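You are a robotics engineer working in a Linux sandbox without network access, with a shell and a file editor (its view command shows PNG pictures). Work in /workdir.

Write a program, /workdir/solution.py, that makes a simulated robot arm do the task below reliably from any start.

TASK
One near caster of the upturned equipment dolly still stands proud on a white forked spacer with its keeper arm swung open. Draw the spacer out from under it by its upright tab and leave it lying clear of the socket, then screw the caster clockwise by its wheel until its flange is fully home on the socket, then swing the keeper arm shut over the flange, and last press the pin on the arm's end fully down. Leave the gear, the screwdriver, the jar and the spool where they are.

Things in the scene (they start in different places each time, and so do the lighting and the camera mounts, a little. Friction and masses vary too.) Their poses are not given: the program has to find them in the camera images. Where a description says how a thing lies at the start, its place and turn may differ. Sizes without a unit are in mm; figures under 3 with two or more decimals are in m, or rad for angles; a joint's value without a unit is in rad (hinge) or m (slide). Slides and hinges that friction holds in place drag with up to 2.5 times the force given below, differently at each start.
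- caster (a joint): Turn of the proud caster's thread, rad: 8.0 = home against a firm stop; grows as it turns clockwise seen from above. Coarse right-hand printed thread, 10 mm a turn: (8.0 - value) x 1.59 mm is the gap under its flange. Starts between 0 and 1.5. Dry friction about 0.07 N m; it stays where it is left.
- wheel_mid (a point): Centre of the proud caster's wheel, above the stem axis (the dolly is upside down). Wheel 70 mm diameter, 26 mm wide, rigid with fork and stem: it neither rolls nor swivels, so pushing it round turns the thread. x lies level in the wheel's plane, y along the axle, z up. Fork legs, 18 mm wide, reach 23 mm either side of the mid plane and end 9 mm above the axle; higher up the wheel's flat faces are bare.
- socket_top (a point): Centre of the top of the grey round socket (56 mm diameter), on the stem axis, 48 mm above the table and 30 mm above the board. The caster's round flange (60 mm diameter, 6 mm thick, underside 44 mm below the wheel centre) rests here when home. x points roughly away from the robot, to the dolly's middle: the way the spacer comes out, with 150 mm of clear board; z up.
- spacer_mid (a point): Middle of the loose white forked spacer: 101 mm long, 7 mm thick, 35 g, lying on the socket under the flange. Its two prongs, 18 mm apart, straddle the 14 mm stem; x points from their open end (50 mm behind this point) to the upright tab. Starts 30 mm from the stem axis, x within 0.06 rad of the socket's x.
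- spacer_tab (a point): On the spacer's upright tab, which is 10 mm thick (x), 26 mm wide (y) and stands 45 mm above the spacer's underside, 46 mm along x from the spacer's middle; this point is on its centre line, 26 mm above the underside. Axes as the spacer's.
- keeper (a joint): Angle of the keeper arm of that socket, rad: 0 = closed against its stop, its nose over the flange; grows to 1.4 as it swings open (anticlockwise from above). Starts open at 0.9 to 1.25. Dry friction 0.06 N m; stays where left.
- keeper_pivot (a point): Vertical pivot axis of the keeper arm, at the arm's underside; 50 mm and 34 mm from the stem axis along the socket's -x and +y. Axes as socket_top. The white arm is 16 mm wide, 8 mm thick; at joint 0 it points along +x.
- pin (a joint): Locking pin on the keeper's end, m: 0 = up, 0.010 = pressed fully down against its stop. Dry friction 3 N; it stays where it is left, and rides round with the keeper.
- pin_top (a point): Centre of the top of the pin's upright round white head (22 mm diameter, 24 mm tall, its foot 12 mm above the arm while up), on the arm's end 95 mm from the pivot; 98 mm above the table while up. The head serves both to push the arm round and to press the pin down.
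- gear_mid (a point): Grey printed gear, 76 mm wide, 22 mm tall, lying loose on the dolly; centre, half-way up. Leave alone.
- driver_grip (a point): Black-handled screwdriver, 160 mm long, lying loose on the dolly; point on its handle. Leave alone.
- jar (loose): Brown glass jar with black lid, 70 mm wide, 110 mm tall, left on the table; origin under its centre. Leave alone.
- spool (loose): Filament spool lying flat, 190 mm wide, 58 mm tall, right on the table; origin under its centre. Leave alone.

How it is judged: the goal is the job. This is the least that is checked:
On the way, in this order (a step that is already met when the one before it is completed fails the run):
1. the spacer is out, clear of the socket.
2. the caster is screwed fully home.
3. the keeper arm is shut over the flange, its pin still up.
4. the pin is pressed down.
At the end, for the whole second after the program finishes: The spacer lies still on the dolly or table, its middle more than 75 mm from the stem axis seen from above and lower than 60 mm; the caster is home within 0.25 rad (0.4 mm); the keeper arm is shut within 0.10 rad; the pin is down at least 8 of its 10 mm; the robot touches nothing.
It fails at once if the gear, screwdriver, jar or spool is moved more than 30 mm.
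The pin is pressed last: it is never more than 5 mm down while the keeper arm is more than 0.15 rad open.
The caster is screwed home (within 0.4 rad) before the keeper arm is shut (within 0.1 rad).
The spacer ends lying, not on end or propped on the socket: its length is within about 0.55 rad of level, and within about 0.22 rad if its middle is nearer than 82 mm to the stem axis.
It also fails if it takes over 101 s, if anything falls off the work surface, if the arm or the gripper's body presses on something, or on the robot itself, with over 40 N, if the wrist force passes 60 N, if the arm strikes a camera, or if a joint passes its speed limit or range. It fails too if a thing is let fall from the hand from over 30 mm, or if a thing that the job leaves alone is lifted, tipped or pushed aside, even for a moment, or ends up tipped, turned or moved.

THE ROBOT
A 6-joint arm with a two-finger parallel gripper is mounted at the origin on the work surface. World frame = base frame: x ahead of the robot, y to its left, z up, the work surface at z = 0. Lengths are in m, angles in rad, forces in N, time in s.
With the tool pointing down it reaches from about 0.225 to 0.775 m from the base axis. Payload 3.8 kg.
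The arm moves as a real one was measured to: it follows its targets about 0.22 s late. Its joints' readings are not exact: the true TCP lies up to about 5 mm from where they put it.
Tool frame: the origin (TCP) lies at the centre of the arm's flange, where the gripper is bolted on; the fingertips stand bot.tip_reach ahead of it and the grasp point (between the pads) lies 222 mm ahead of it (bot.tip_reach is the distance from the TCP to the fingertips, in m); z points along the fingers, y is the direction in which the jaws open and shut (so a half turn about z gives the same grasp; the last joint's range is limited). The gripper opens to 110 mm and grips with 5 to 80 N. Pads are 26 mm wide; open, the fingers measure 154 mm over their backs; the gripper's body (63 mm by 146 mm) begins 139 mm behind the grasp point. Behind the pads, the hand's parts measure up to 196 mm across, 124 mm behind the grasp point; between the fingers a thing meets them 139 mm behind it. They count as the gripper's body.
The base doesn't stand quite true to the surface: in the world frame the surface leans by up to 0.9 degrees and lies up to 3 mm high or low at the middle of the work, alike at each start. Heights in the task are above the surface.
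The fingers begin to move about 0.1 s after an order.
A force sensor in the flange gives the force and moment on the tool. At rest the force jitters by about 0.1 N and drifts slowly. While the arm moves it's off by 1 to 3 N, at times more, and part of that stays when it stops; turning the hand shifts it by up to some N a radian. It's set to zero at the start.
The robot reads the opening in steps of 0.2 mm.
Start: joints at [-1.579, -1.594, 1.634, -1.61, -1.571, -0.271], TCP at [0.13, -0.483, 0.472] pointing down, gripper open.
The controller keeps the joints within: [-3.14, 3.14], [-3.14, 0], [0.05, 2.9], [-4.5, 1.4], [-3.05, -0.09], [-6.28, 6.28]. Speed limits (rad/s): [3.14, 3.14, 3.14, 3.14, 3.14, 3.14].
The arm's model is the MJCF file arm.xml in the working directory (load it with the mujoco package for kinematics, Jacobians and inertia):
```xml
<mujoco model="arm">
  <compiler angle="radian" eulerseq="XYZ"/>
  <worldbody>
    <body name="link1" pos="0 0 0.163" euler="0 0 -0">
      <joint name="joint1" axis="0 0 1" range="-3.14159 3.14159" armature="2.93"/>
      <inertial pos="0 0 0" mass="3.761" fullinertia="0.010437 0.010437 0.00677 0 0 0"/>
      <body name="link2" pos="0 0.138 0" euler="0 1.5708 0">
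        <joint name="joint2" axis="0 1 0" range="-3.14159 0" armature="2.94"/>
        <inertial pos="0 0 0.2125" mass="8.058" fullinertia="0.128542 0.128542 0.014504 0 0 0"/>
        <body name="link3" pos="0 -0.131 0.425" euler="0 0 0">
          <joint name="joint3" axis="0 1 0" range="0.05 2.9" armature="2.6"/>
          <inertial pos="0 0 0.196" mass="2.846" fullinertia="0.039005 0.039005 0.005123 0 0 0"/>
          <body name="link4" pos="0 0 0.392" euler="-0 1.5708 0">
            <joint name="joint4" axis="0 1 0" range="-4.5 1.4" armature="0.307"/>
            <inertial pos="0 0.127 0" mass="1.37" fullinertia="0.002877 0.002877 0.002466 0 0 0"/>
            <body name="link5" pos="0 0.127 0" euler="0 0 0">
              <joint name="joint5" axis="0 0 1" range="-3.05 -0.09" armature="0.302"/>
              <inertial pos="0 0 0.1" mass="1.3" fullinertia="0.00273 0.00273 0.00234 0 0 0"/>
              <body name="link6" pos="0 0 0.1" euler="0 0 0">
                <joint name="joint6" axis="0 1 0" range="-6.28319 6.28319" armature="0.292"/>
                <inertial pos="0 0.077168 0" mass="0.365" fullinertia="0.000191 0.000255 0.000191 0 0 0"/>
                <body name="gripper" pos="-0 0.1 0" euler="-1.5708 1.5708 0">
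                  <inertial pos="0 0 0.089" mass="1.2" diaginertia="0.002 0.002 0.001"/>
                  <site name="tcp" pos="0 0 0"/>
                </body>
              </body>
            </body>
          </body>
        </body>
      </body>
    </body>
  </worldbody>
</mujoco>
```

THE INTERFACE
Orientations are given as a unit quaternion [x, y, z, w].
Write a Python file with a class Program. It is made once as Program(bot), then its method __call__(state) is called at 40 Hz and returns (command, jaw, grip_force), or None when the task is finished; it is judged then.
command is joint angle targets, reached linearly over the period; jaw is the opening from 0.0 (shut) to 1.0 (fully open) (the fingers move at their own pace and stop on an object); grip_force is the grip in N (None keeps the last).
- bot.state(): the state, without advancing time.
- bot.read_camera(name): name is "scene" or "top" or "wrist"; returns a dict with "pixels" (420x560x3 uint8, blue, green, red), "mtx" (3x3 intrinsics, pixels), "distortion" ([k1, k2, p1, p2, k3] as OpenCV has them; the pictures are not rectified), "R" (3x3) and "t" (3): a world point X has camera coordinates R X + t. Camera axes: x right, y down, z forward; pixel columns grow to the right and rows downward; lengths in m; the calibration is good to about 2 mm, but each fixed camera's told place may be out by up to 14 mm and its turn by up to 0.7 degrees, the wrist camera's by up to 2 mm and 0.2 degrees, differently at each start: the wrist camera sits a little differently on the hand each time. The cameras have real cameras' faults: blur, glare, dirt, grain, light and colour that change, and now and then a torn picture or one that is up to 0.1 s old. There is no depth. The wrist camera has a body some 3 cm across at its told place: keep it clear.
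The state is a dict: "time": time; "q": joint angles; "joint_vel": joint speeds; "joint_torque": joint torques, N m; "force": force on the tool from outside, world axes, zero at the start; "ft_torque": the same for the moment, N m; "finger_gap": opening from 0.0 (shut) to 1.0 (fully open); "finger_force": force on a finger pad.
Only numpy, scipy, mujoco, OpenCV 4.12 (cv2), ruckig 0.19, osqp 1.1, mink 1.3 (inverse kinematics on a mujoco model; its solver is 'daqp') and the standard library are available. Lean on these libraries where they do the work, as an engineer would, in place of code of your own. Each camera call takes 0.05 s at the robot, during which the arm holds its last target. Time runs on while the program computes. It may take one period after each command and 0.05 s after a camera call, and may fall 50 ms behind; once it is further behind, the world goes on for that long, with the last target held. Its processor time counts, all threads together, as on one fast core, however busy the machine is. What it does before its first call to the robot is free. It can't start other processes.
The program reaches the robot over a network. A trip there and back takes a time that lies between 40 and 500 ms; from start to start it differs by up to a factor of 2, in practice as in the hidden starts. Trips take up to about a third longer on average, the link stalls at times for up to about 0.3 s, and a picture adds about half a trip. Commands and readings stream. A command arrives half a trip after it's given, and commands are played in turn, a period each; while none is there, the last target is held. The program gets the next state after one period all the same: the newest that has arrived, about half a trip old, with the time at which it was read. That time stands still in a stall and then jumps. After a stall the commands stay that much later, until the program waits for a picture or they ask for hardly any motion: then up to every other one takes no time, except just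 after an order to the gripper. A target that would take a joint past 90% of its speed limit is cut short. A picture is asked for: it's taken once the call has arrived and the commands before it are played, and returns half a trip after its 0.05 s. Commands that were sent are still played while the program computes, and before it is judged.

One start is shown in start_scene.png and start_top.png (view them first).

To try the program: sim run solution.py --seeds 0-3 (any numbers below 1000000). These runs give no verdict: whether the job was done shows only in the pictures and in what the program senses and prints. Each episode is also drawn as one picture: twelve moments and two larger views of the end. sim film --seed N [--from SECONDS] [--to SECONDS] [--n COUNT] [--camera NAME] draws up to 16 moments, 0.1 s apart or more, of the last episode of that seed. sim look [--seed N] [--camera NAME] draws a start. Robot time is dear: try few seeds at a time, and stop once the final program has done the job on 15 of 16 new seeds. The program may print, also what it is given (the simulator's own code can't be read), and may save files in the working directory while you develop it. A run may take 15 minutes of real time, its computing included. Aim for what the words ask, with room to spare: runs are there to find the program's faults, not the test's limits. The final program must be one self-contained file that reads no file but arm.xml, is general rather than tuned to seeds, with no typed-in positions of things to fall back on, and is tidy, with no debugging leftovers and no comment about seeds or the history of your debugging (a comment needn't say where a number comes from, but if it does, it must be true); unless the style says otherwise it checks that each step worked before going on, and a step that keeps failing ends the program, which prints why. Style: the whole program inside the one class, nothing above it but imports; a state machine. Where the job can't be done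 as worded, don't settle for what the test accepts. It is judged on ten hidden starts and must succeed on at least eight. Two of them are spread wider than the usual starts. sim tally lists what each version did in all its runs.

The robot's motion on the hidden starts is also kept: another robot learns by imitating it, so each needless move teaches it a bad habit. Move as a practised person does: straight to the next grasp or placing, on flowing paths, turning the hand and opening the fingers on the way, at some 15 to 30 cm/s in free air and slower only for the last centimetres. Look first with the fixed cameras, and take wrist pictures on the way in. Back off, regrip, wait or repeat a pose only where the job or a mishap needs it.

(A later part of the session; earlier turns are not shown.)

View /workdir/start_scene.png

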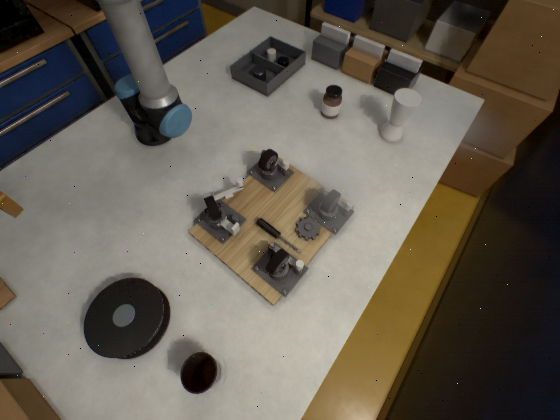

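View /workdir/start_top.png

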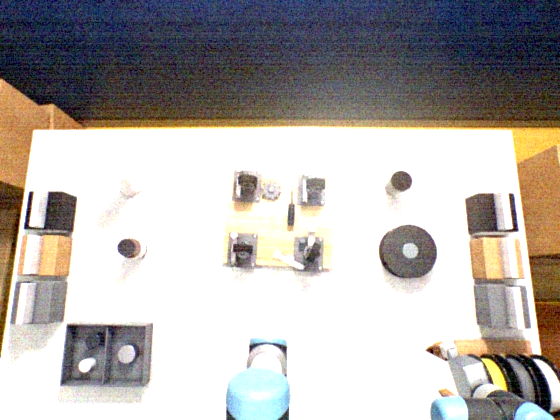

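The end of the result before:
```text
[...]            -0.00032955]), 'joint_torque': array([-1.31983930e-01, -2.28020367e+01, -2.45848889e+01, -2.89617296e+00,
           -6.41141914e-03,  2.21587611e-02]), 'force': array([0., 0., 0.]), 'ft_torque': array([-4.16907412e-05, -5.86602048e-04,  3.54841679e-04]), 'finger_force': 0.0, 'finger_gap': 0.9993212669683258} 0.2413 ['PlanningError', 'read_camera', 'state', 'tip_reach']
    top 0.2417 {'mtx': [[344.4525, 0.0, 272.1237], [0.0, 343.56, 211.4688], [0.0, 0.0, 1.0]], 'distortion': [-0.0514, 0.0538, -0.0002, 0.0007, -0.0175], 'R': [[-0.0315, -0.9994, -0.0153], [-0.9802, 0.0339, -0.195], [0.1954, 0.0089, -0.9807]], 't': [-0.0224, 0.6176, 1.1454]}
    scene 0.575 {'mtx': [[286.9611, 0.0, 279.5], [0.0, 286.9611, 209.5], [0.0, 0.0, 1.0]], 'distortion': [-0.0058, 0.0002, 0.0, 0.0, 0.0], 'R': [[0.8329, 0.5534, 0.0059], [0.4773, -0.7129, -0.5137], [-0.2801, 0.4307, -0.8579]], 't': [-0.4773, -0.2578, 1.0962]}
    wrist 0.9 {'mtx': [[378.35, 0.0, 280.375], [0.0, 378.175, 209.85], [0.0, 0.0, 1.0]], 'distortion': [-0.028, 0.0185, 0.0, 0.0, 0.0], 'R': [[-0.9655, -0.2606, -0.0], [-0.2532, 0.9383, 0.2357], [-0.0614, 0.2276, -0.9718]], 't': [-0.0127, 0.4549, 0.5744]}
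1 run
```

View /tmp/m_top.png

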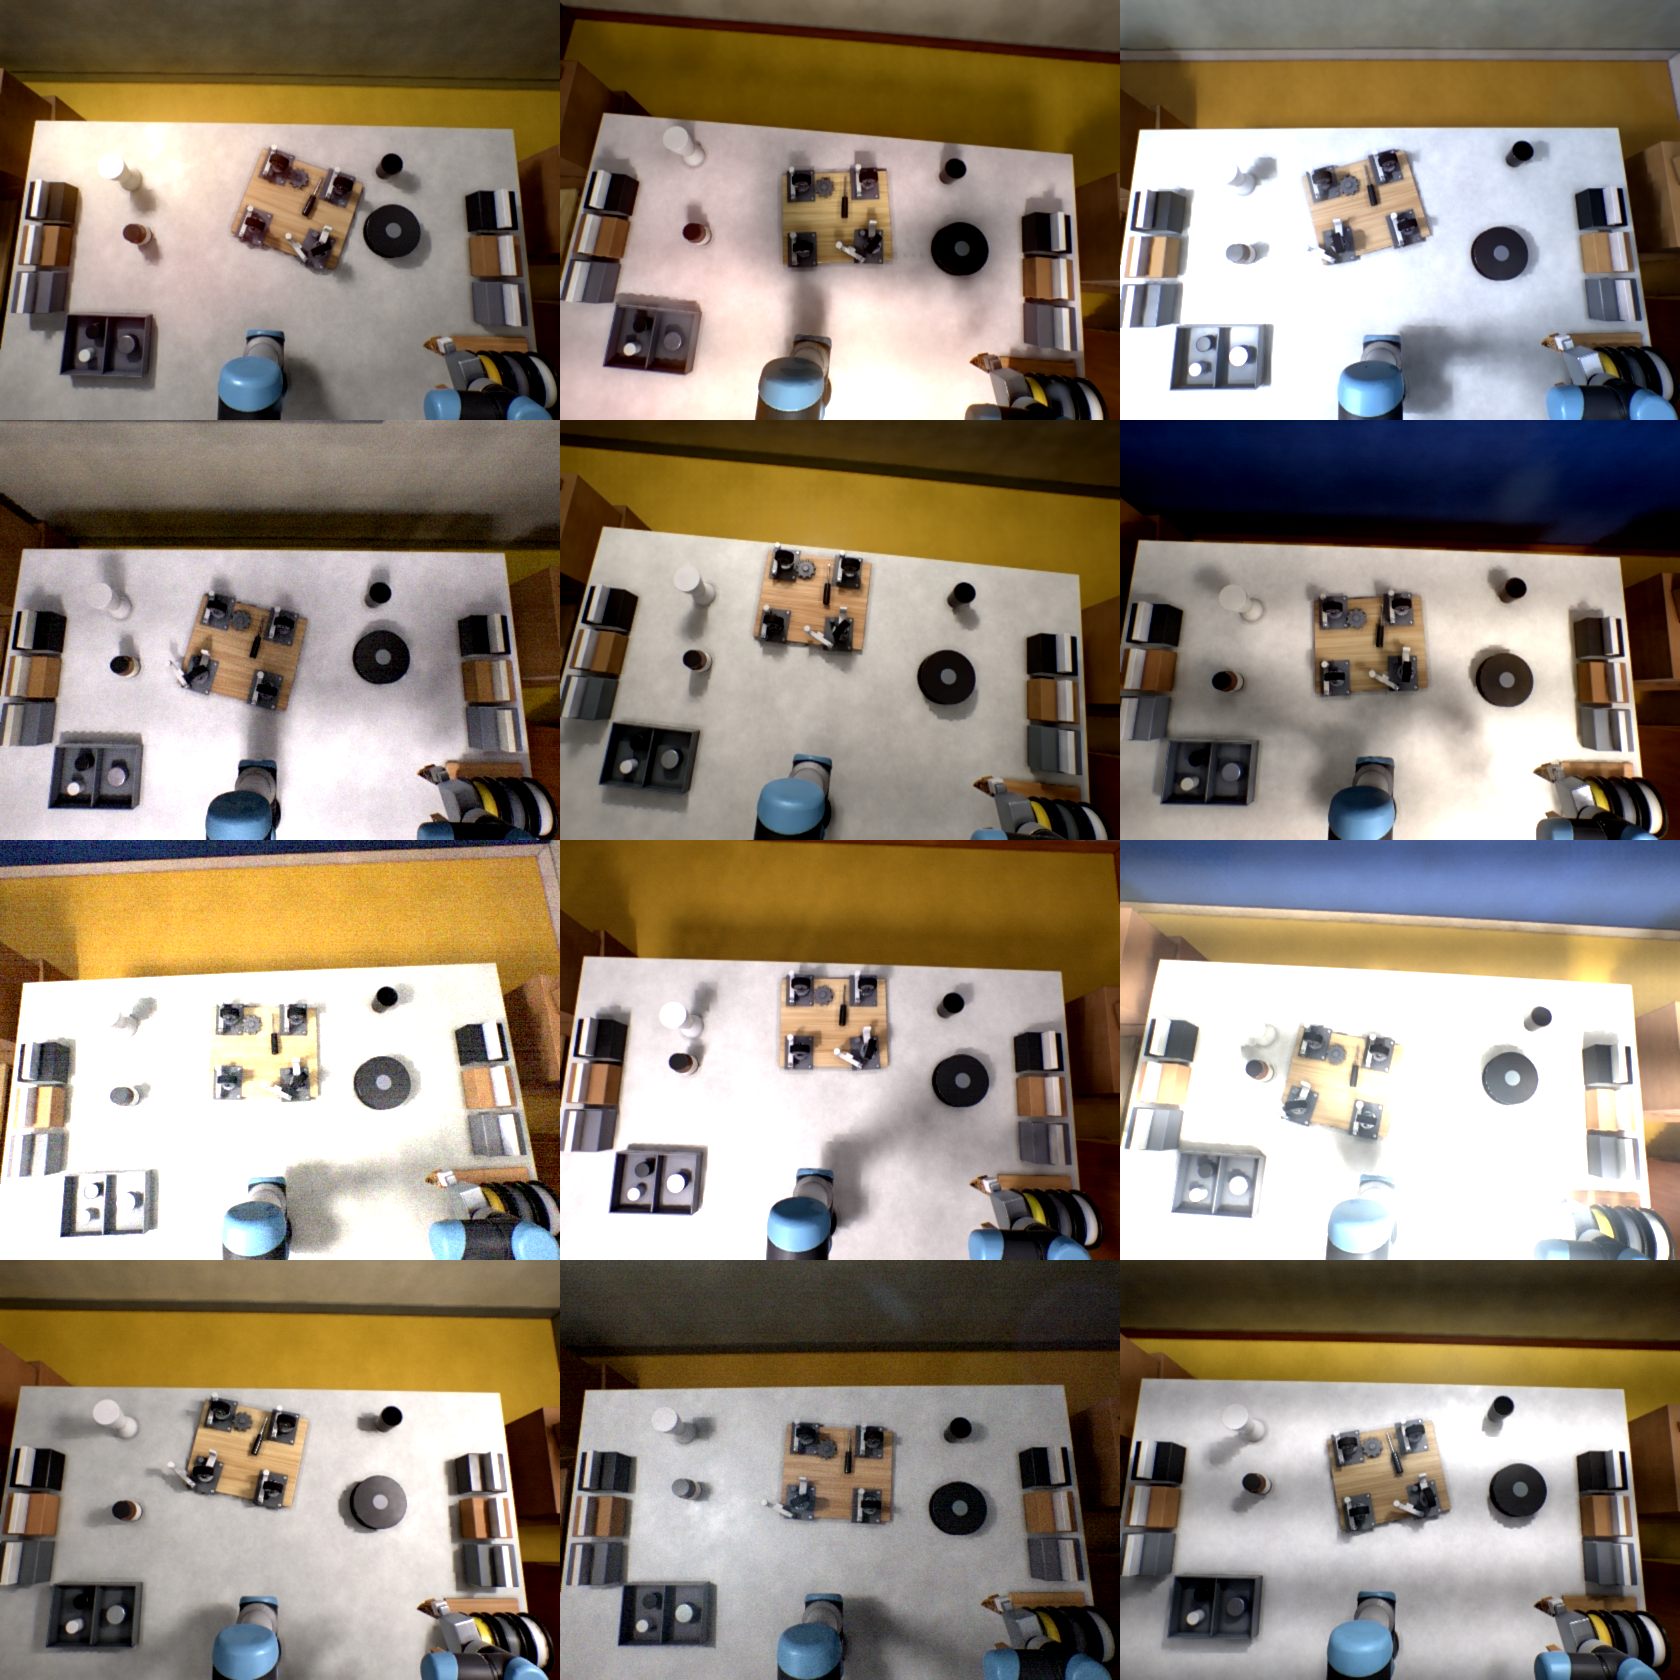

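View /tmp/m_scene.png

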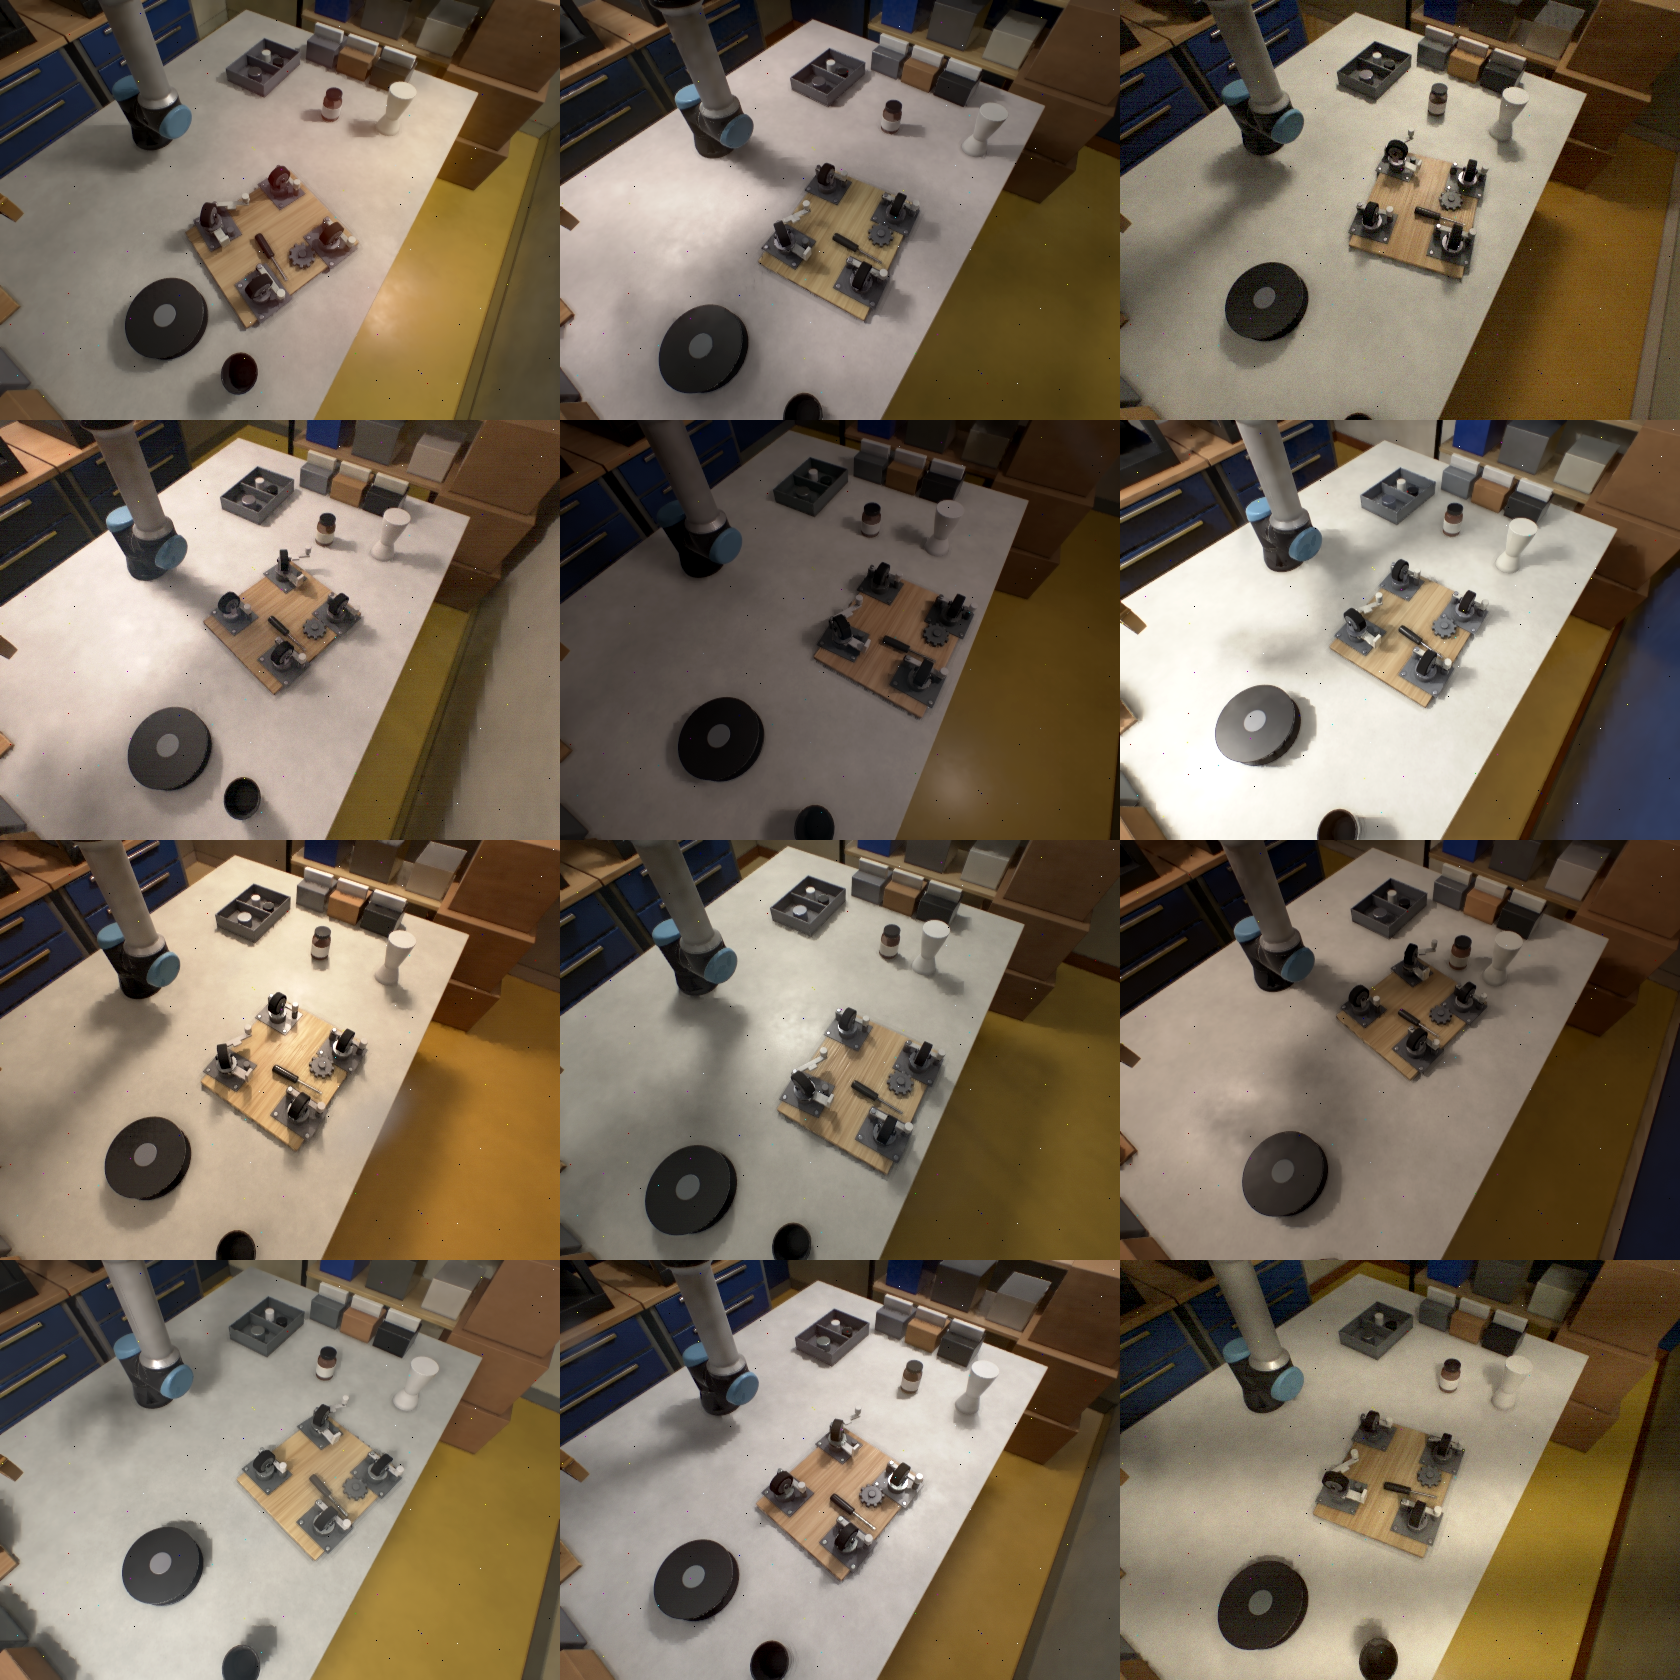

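```bash
cd /workdir; cat > dev/u.py <<'E'
import numpy as np, cv2, pickle, mujoco
np.set_printoptions(precision=4,suppress=True,linewidth=150)
m=mujoco.MjModel.from_xml_path('/workdir/arm.xml'); d=mujoco.MjData(m)
def fk(q):
    d.qpos[:]=q; mujoco.mj_kinematics(m,d); return d.site_xpos[0].copy(), d.site_xmat[0].reshape(3,3).copy()
def proj(c,P):
    P=np.asarray(P,float); X=P.reshape(-1,3)@np.asarray(c['R']).T+c['t']
    x=X[:,:2]/X[:,2:]; r=(x**2).sum(1,keepdims=True); k1,k2,p1,p2,k3=c['distortion']
    xy=x[:,:1]*x[:,1:]
    xd=x*(1+r*(k1+r*(k2+r*k3)))+np.hstack([2*p1*xy+p2*(r+2*x[:,:1]**2),p1*(r+2*x[:,1:]**2)+2*p2*xy])
    K=np.asarray(c['mtx']); return (xd*[K[0,0],K[1,1]]+K[:2,2]).reshape(P.shape[:-1]+(2,))
def ortho(c,cx,cy,z,half,res,yaw=0):
    g=np.arange(half,-half-1e-9,-res); X,Y=np.meshgrid(g,g,indexing='ij')
    P=np.stack([cx+X*np.cos(yaw)-Y*np.sin(yaw),cy+X*np.sin(yaw)+Y*np.cos(yaw),0*X+z],-1)
    uv=proj(c,P).astype(np.float32); return cv2.remap(c['pixels'],uv[...,0],uv[...,1],cv2.INTER_CUBIC)
E
cd dev; python -c "
from u import *
D=pickle.load(open('../data/g0.pkl','rb'))
p,R=fk(D['st']['q']); print(p,R)
for n in ('top','scene','wrist'):
    c=D[n]; C=-c['R'].T@c['t']; print(n,C)
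print(R.T@(C-p), R.T@c['R'].T)
cv2.imwrite('/tmp/o.png',np.hstack([ortho(D[n],0.55,0,0.02,0.3,0.00075) for n in ('top','scene')]))
"
```

View /tmp/o.png

```text
[ 0.1299 -0.4828  0.4724] [[-0.2598  0.9657  0.    ]
 [ 0.9657  0.2598  0.    ]
 [ 0.      0.     -1.    ]]
top [ 0.3809 -0.0535  1.2434]
scene [ 0.8276 -0.3919  0.8109]
wrist [ 0.1381 -0.5608  0.451 ]
[-0.0774 -0.0123  0.0214] [[-0.0008  0.9718  0.2357]
 [-1.     -0.0008 -0.0002]
 [ 0.     -0.2357  0.9718]]
```

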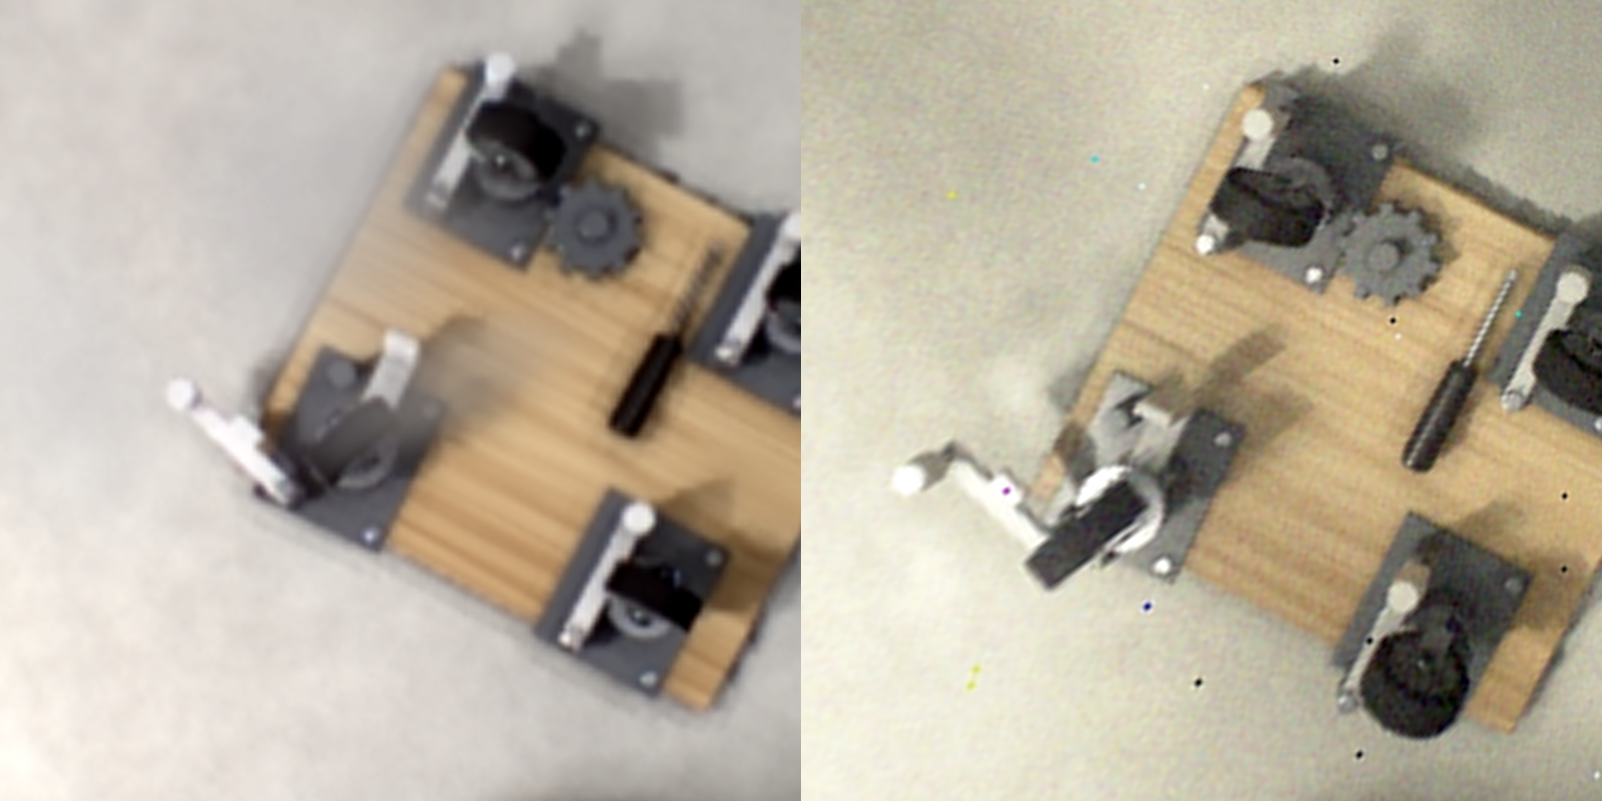

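```bash
cd /workdir; cat > dev/scr.py <<'E'
import numpy as np, pickle, mujoco
from scipy.spatial.transform import Rotation as Ro
class Program:
    def __init__(s,bot):
        s.bot=bot; s.m=mujoco.MjModel.from_xml_path('arm.xml'); s.d=mujoco.MjData(s.m); s.g=None; s.log=[]; s.pics=[]; s.jaw=1.; s.f=20; s.tag=''
    def fk(s,q):
        s.d.qpos[:]=q; mujoco.mj_kinematics(s.m,s.d); mujoco.mj_comPos(s.m,s.d)
        R=s.d.site_xmat[0].reshape(3,3).copy(); return s.d.site_xpos[0]+R[:,2]*s.bot.tip_reach,R
    def ik(s,x):
        c,n=np.cos(x[3]),np.sin(x[3]); Rt=np.array([[c,n,0],[n,-c,0],[0,0,-1]]); q=s.q.copy()
        for i in range(3):
            p,R=s.fk(q); jp=np.zeros((3,6)); jr=np.zeros((3,6)); mujoco.mj_jac(s.m,s.d,jp,jr,p,s.m.nbody-1)
            q+=np.linalg.solve(np.vstack([jp,jr]),np.r_[x[:3]-p,Ro.from_matrix(Rt@R.T).as_rotvec()])
        s.q=q
    def move(s,x,T):
        x0=s.x.copy(); n=int(T*40)
        for i in range(1,n+1):
            u=i/n; s.x=x0+(np.array(x)-x0)*(u**3*(10-15*u+6*u*u)); yield
    def wait(s,T):
        for i in range(int(T*40)): yield
    def pic(s,n='wrist'):
        c=s.bot.read_camera(n); c['st']=s.bot.state(); c['x']=s.x.copy(); c['name']=n; s.pics.append(c)
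    def __call__(s,st):
        s.st=st
        if s.g is None:
            s.q=np.array(st['q']); p,R=s.fk(s.q); s.x=np.r_[p,np.arctan2(R[1,0],R[0,0])]; s.g=s.run()
        try: next(s.g)
        except StopIteration:
            pickle.dump((s.pics,s.log),open(s.out,'wb')); return None
        s.ik(s.x); s.log.append(dict(st,x=s.x.copy(),qc=s.q.copy(),jaw=s.jaw,tag=s.tag)); return s.q,s.jaw,s.f
E
cat dev/scr.py - > dev/e1.py <<'E'
    out='data/e1.pkl'
    def run(s):
        s.pic('wrist')
        yaw=-0.44; c,n=np.cos(yaw),np.sin(yaw)
        def P(x,y,z,a): return [0.52+c*x-n*y,0.045+n*x+c*y,z,yaw+2*np.pi+a]
        for p,T in ((P(0.06,-0.1,0.30,0),3.5),(P(0.03,0,0.2,0),1.5),(P(0.076,0,0.15,0),1),(P(0,0,0.15,0),1),(P(0,0,0.15,-1.57),1.5),(P(0,-0.08,0.15,-1.57),1),(P(0.03,0,0.15,-3.14),1.5),(P(0.1,0,0.15,-3.14),1),(P(0.03,0.08,0.15,-4.7),1.5)):
            yield from s.move(p,T); yield from s.wait(0.6); s.pic()
        s.pic('scene')
        s.jaw=0.24; yield from s.wait(1.2); s.pic()
E
sim run dev/e1.py --seeds 0; cd dev; python -c "
from u import *
pics,log=pickle.load(open('../data/e1.pkl','rb'))
for c in pics:
    if c['name']!='wrist': continue
    p,R=fk(c['st']['q']); C=-c['R'].T@c['t']; print(c['st']['time'],R.T@(C-p)*1000,(R.T@c['R'].T)[:,2], (p+R[:,2]*.2413-c['x'][:3])*1000, c['st']['force'],c['st']['ft_torque'])
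ims=[c['pixels'] for c in pics]
cv2.imwrite('/tmp/o.png',np.vstack([np.hstack(ims[i:i+3]) for i in range(0,12,3)]))
"
```

View /tmp/o.png

```text
seed 0: ran (25.94 s)
  peaks (forces smoothed over 0.04 s; joint_speed as a share of its limit): {'wrist_N': 0.56, 'joint_speed': 0.65}
seed 0 drawn, picture: /workdir/pics/film_2_0.png
1 run
0.2417 [-77.444  -12.3064  21.4455] [ 0.2357 -0.0002  0.9718] [ 0.0058 -0.0027  0.0059] [ 0.0016 -0.0351  0.0358] [-0.0067  0.0027  0.0003]
4.725 [-77.4476 -12.3025  21.4526] [ 0.2357 -0.0002  0.9718] [-0.0023 -0.0049  0.0032] [  4.2055 -17.0062  -0.4998] [-0.5832 -0.1407 -0.1375]
7.1417 [-77.4407 -12.2837  21.4252] [ 0.2357 -0.0002  0.9718] [-0.0003 -0.0056  0.0026] [  4.0511 -16.9921   0.0997] [-0.5657 -0.1411 -0.1292]
9.1 [-77.4681 -12.3027  21.4238] [ 0.2357 -0.0002  0.9718] [-0.0074  0.0064  0.0065] [  3.9161 -16.6184   0.0844] [-0.5771 -0.1376 -0.1246]
11.0583 [-77.4007 -12.3075  21.4396] [ 0.2358 -0.0002  0.9718] [ 0.0089 -0.0053 -0.0046] [  4.649  -17.2877  -0.0603] [-0.5774 -0.1528 -0.1429]
13.5 [-77.4519 -12.2819  21.4435] [ 0.2357 -0.0002  0.9718] [-0.0045 -0.004  -0.0025] [ -9.0236 -15.9288   0.0102] [-0.5287  0.2975 -0.1675]
15.4333 [-77.4839 -12.303   21.4454] [ 0.2357 -0.0002  0.9718] [ 0.0108  0.0108 -0.0005] [ -9.48   -15.3108  -0.0361] [-0.5304  0.3121 -0.1666]
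17.8667 [-77.4458 -12.2966  21.4495] [ 0.2357 -0.0003  0.9718] [-0.008  -0.0024  0.0011] [-8.6522 -2.776  -0.5225] [-0.0787  0.2886 -0.0467]
19.8333 [-77.3924 -12.305   21.4536] [ 0.2357 -0.0002  0.9718] [-0.0114  0.0046  0.0007] [-8.2841 -1.456  -0.1178] [-0.0494  0.2725 -0.0475]
22.4167 [-77.4695 -12.2646  21.4452] [ 0.2357 -0.0002  0.9718] [ 0.0027 -0.0003 -0.0024] [ 5.6647 -3.3599  0.0181] [-0.0947 -0.2119 -0.0155]
24.5 [-77.4476 -12.3036  21.4503] [ 0.2357 -0.0001  0.9718] [-0.0011  0.004   0.0034] [ 5.6661 -3.4783 -0.1691] [-0.1029 -0.2013 -0.016 ]
```

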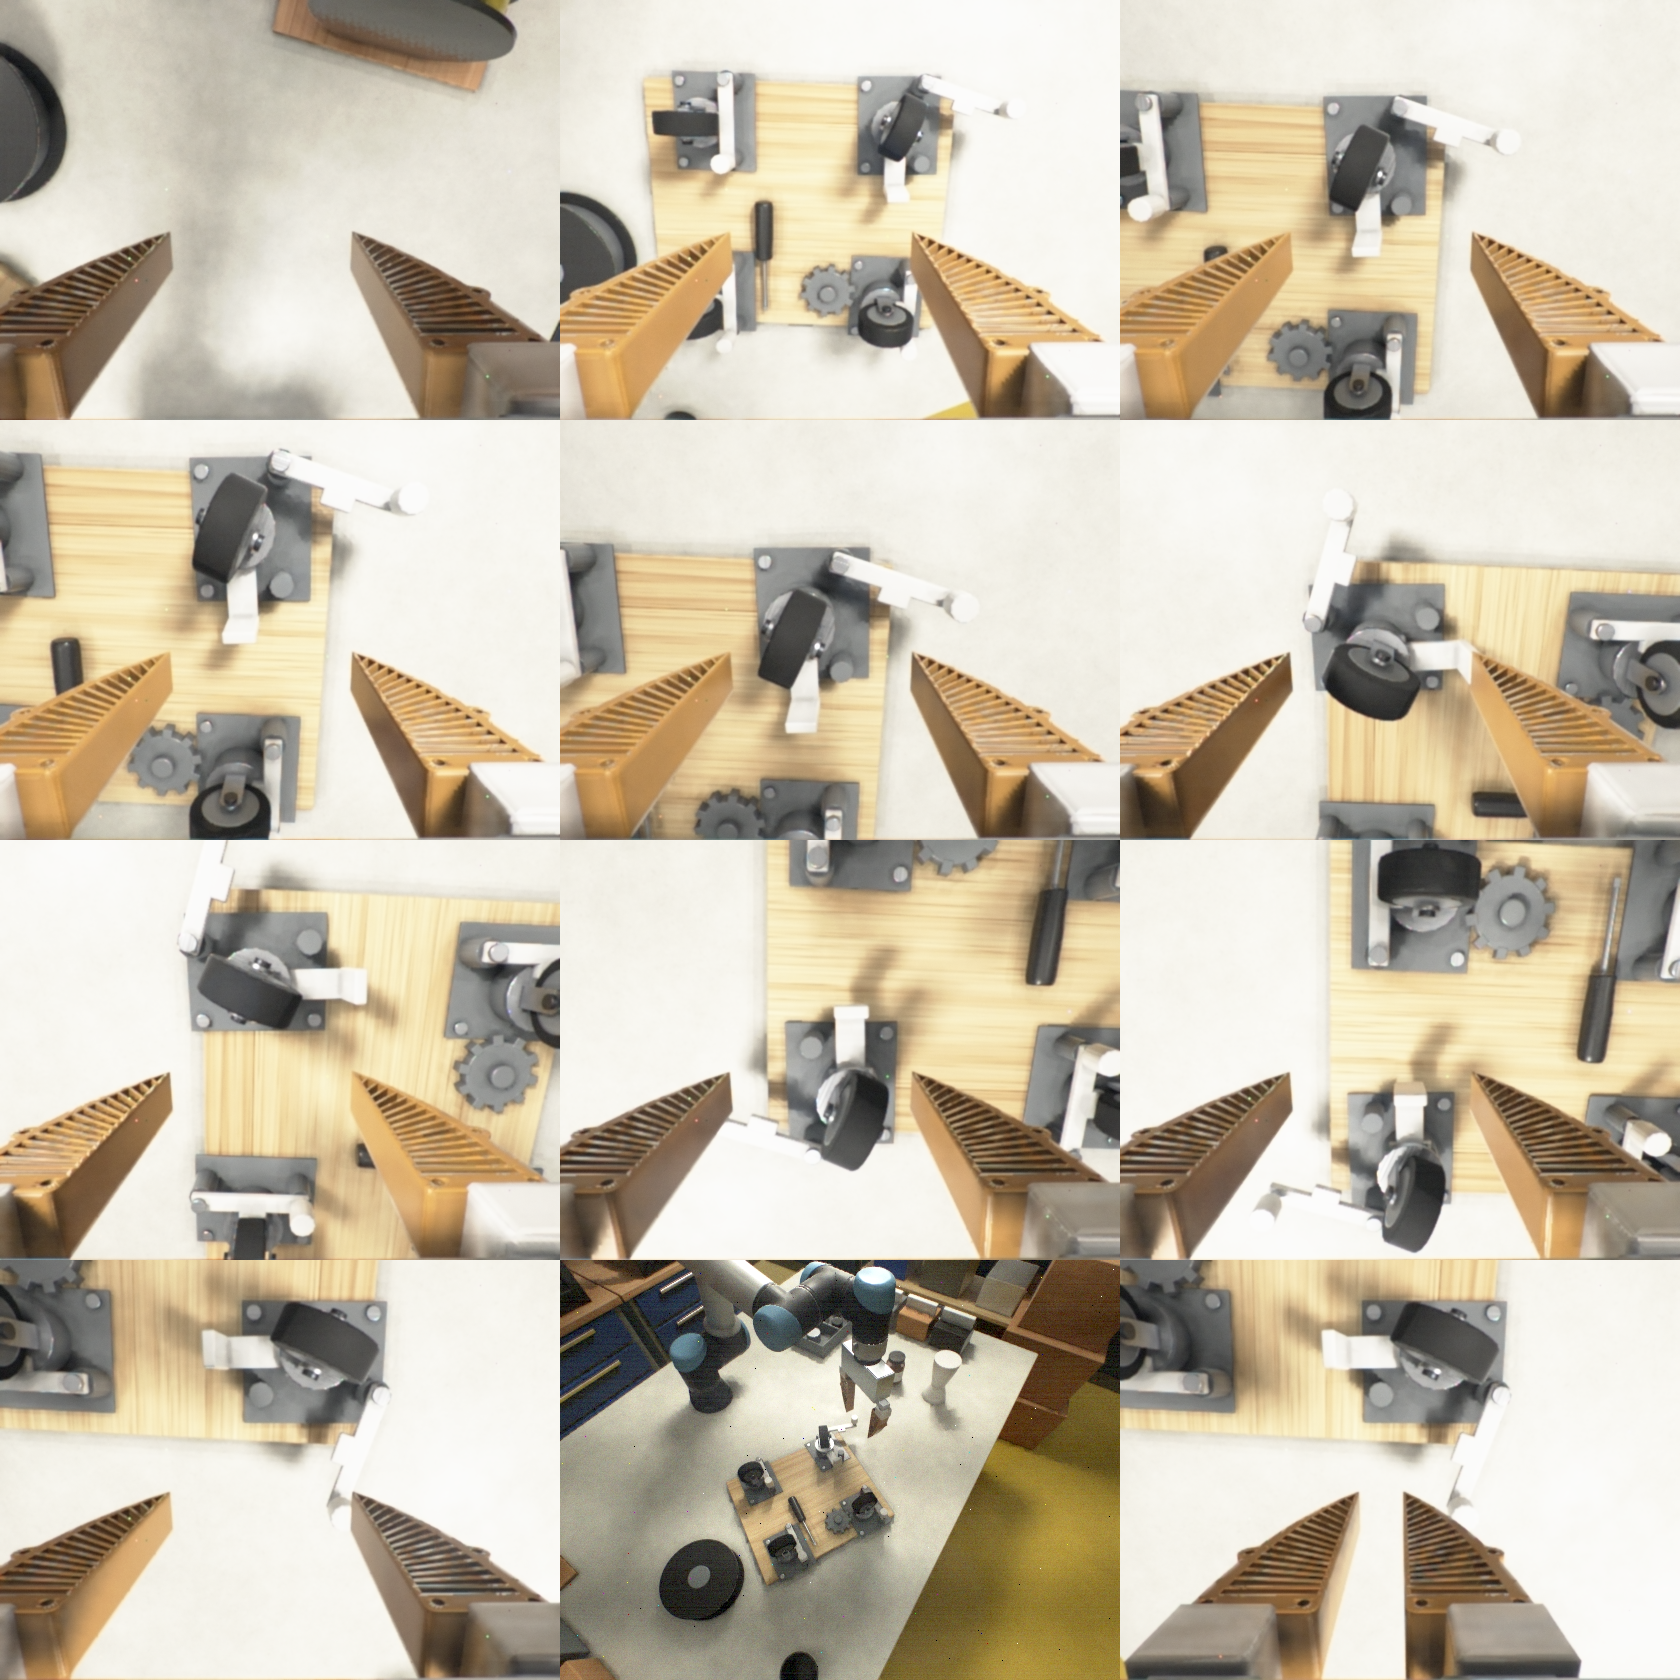

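```bash
cd /workdir/dev; python -c "
from u import *
pics,log=pickle.load(open('../data/e1.pkl','rb'))
def z(i,x,y,w=240): return cv2.resize(pics[i]['pixels'][y:y+w,x:x+w],None,fx=3.4,fy=3.4,interpolation=cv2.INTER_CUBIC)
cv2.imwrite('/tmp/o.png',np.vstack([np.hstack([z(3,185,10),z(5,170,50)]),np.hstack([z(6,150,0),z(8,130,180)])]))
def grid(im,half,res):
    n=im.shape[0]
    for v in np.arange(-half,half+1e-9,0.02):
        k=int(round((half-v)/res)); cv2.line(im,(k,0),(k,8),(0,0,255)); cv2.line(im,(0,k),(8,k),(0,0,255))
        cv2.putText(im,str(round(v*1000)),(k-10,20),0,0.35,(0,0,255)); cv2.putText(im,str(round(v*1000)),(10,k+4),0,0.35,(0,0,255))
    return im
cv2.imwrite('/tmp/p.png',grid(ortho(pics[1],0.58,-0.11,0.022,0.24,0.0004,-0.46),0.24,0.0004))
"
```

View /tmp/o.png

View /tmp/p.png

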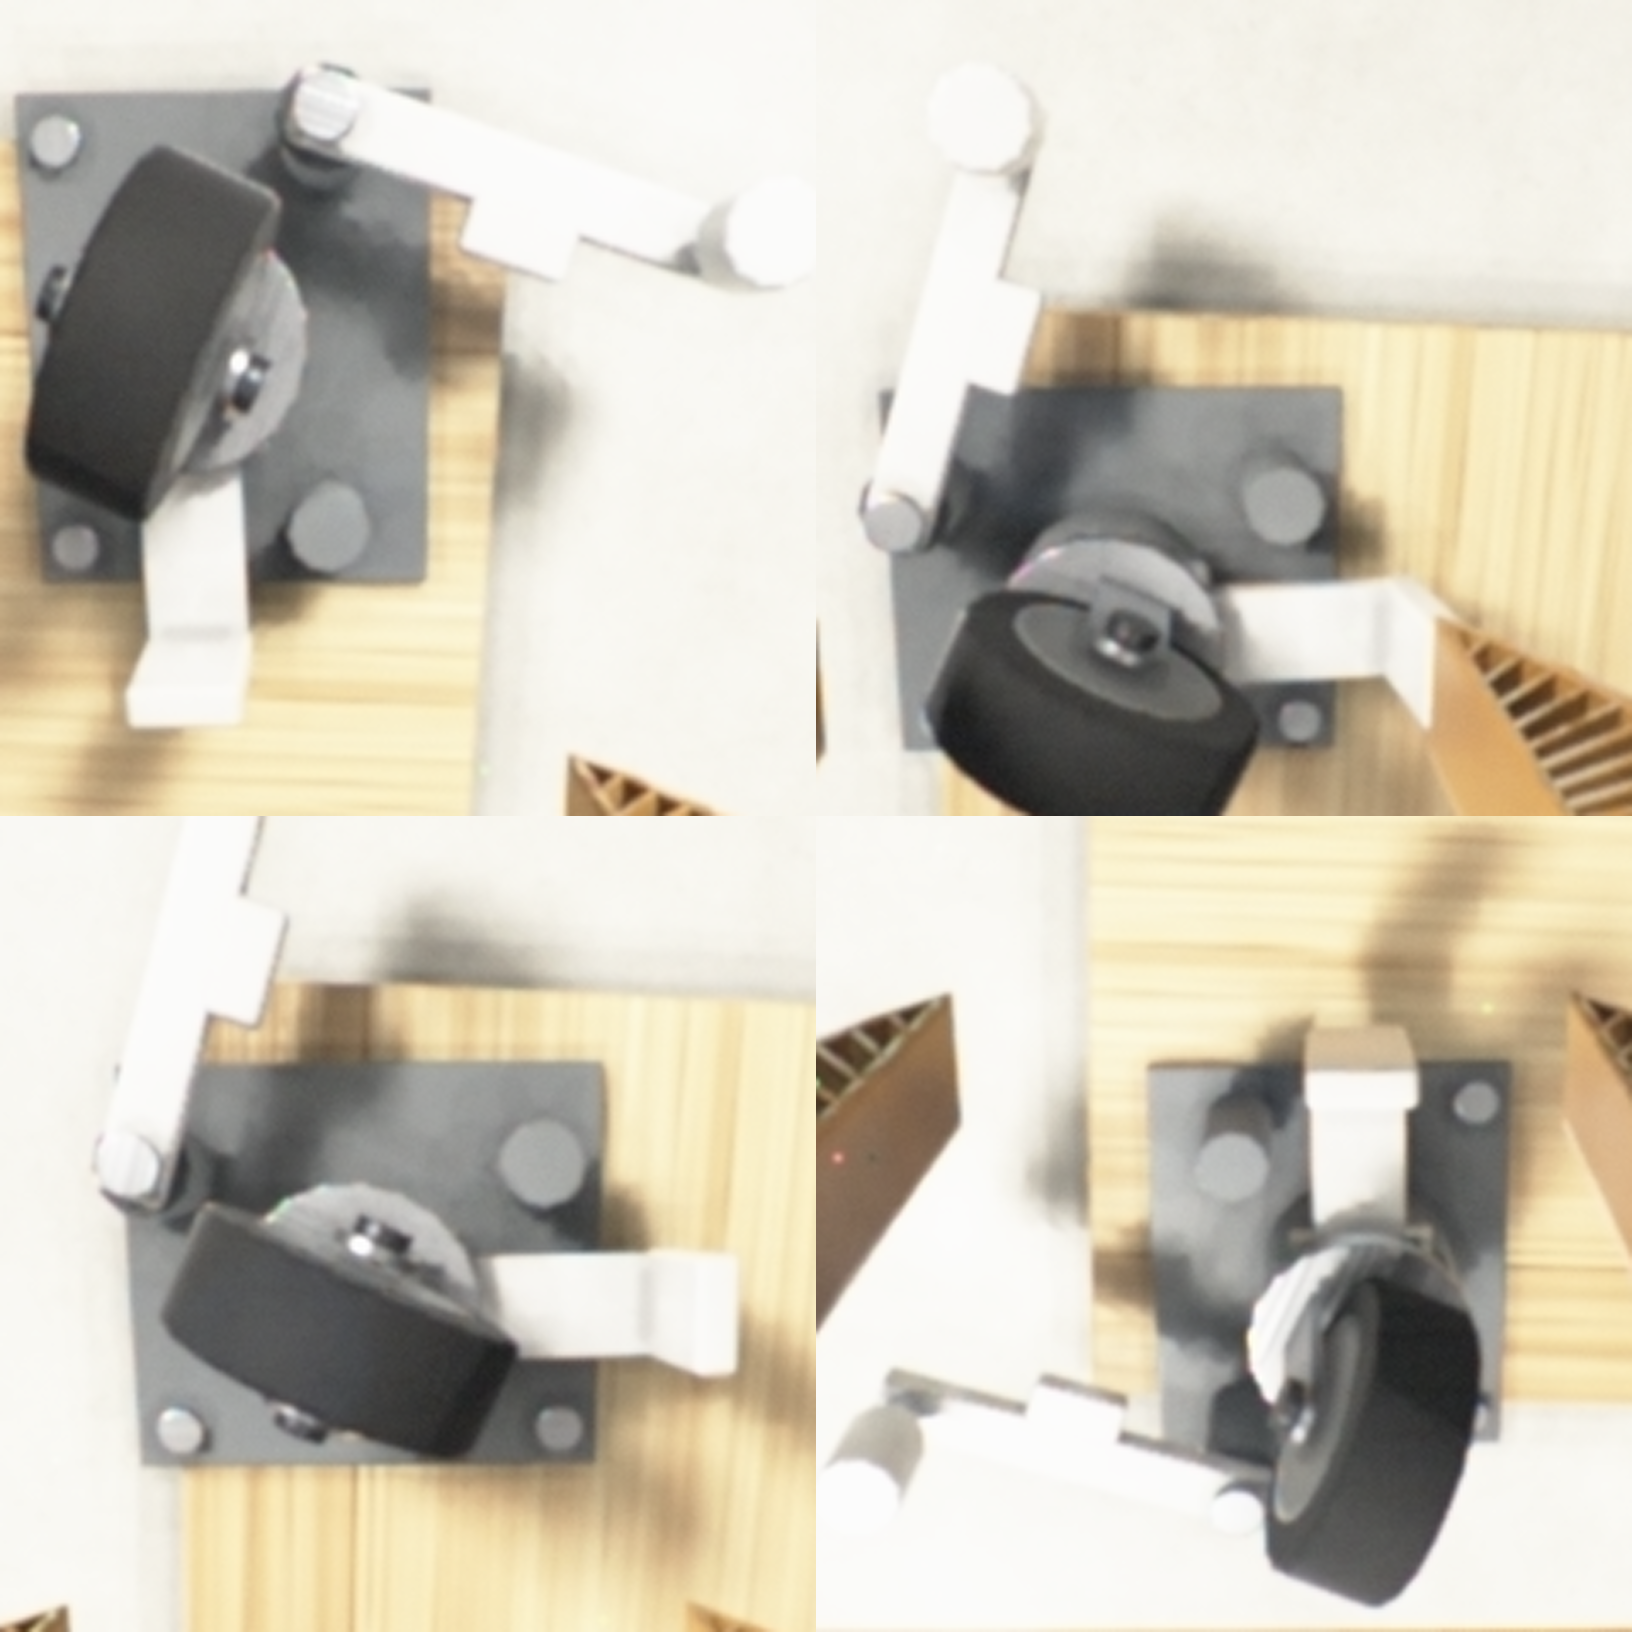

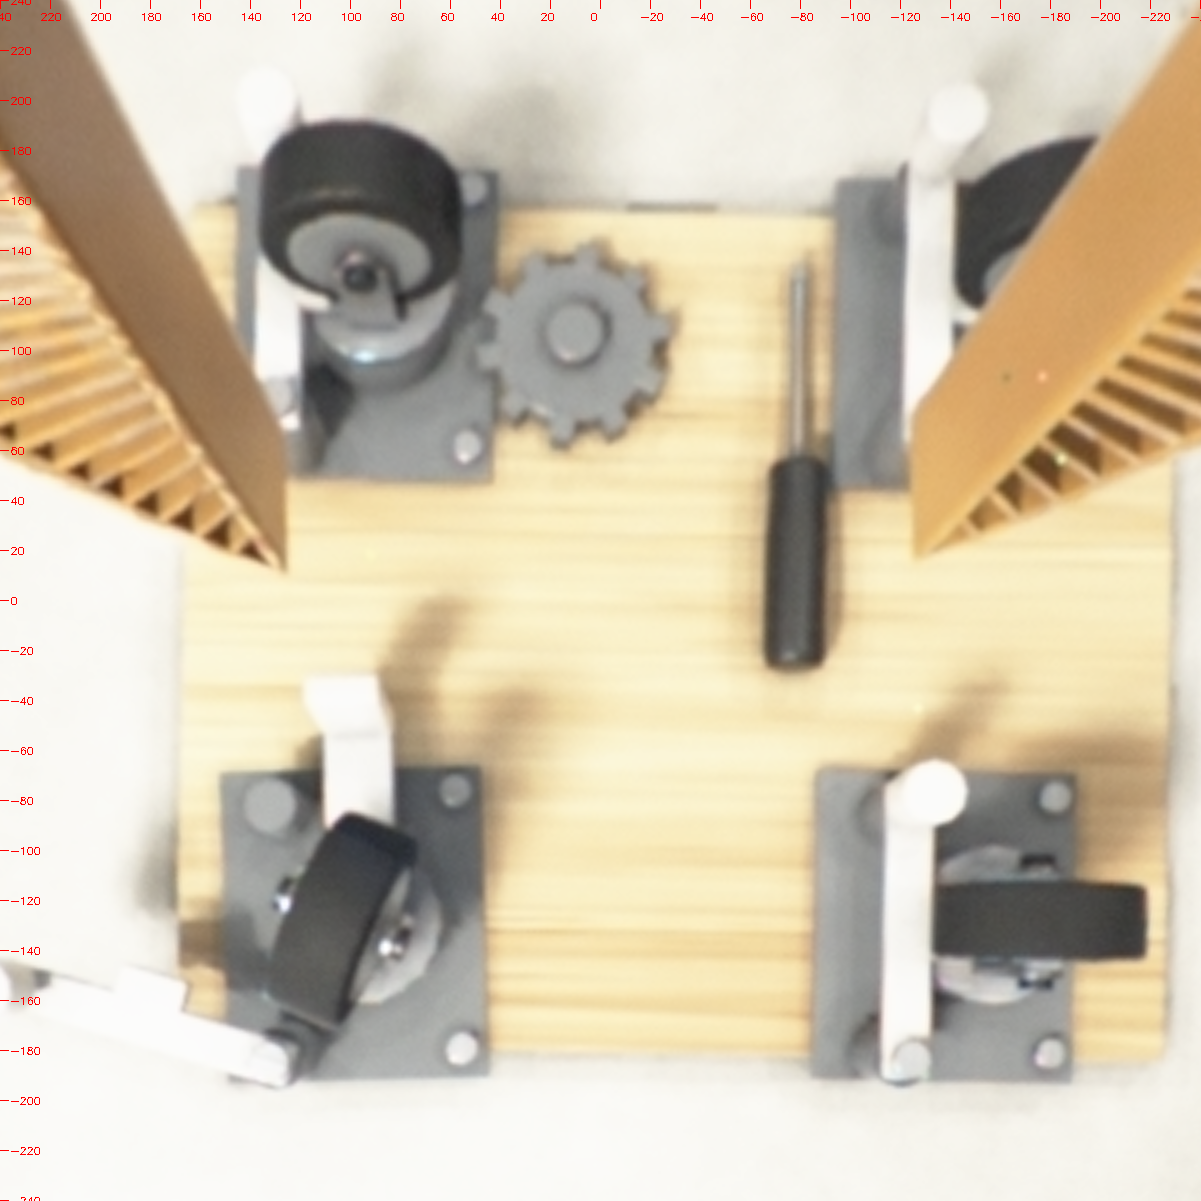

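```bash
cd /workdir/dev; cat > tri.py <<'E'
from u import *
from scipy.optimize import least_squares
from scipy.spatial.transform import Rotation as Ro
pics,log=pickle.load(open('../data/e1.pkl','rb'))
V={'A':(3,185,10,0,0),'B':(5,170,50,816,0),'C':(6,150,0,0,816),'D':(8,130,180,816,816)}
F=dict(pp=dict(A=(424,581),B=(1341,388),C=(605,1063),D=(1148,1066)),pm=dict(A=(45,581),B=(1335,746),C=(596,1461),D=(1511,1062)),mm=dict(A=(16,94),B=(905,748),C=(142,1465),D=(1498,1440)),mp=dict(A=(431,89),B=(880,391),C=(116,1068)),
b1=dict(A=(76,546),B=(1299,721),C=(559,1428),D=(1476,1102)),b2=dict(A=(54,141),C=(180,1430)),post=dict(A=(329,526),B=(1284,505),C=(541,1163),D=(1231,1166)),piv=dict(A=(323,108),B=(893,523),C=(128,1167),D=(1237,1510)),pin=dict(A=(775,232),B=(980,115),D=(860,1497)),tab=dict(A=(185,706),C=(717,1314),D=(1362,1088)),
n1=dict(A=(461,245),B=(1020,392),C=(258,1026),D=(1125,1402)),n2=dict(A=(565,278),B=(1044,292),C=(287,916),D=(1038,1386)))
def res(x):
    r=[]
    for k,(n,o) in enumerate(F.items()):
        for v,(u,w) in o.items():
            i,ox,oy,px,py=V[v]; c=dict(pics[i]); Rd=Ro.from_rotvec(x[3:6]).as_matrix(); c['R']=Rd@c['R']; c['t']=Rd@c['t']+x[:3]
            r+=list(proj(c,x[6+3*k:9+3*k])-[ox+(u-px+.5)/3.4-.5,oy+(w-py+.5)/3.4-.5])
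    return np.r_[r,x[:3]/0.002*.3,x[3:6]/0.003*.3]
s=least_squares(res,np.r_[np.zeros(6),np.tile([.52,.04,.03],len(F))]); print(s.x[:6],np.std(s.fun))
P=dict(zip(F,s.x[6:].reshape(-1,3)))
e=P['pp']-P['mp']+P['pm']-P['mm']; e/=np.linalg.norm(e); f=P['pp']-P['pm']+P['mp']-P['mm']; f-=e*(e@f); f/=np.linalg.norm(f); R=np.c_[e,f,np.cross(e,f)]; print(R)
o=P['piv']-R@[-.05,.034,0]; o[2]=0; print(o,np.arctan2(e[1],e[0]))
for n in P: print(n,(R.T@(P[n]-o)*1000).round(1),P[n][2])
E
python tri.py
```

```text
[ 0.0018  0.001   0.0002 -0.0037 -0.0044  0.0036] 0.39966629586060615
[[ 0.9102  0.4138 -0.0152]
 [-0.4139  0.9103 -0.0057]
 [ 0.0115  0.0115  0.9999]]
[0.5019 0.0289 0.    ] -0.4267639090100248
pp [62.8 60.7 21.6] 0.023009159888903116
pm [ 62.7 -43.   21.2] 0.02146736738745679
mm [-62.2 -43.3  21.6] 0.020382480495465642
mp [-62.4  61.   21.2] 0.021221466439306537
b1 [ 52.2 -33.   25.9] 0.026136408287145203
b2 [-48.  -31.3  37.3] 0.03636325540473289
post [45.1 35.2 51. ] 0.05194879120241181
piv [-49.2  34.8  67.7] 0.06754875396217047
pin [-19.  125.4  98.4] 0.09957986871838524
tab [81.3  2.2 87.3] 0.08825704582803805
n1 [-19.7  65.5  60.7] 0.06124166547678272
n2 [-12.4  88.6  63. ] 0.06386980546586202
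```

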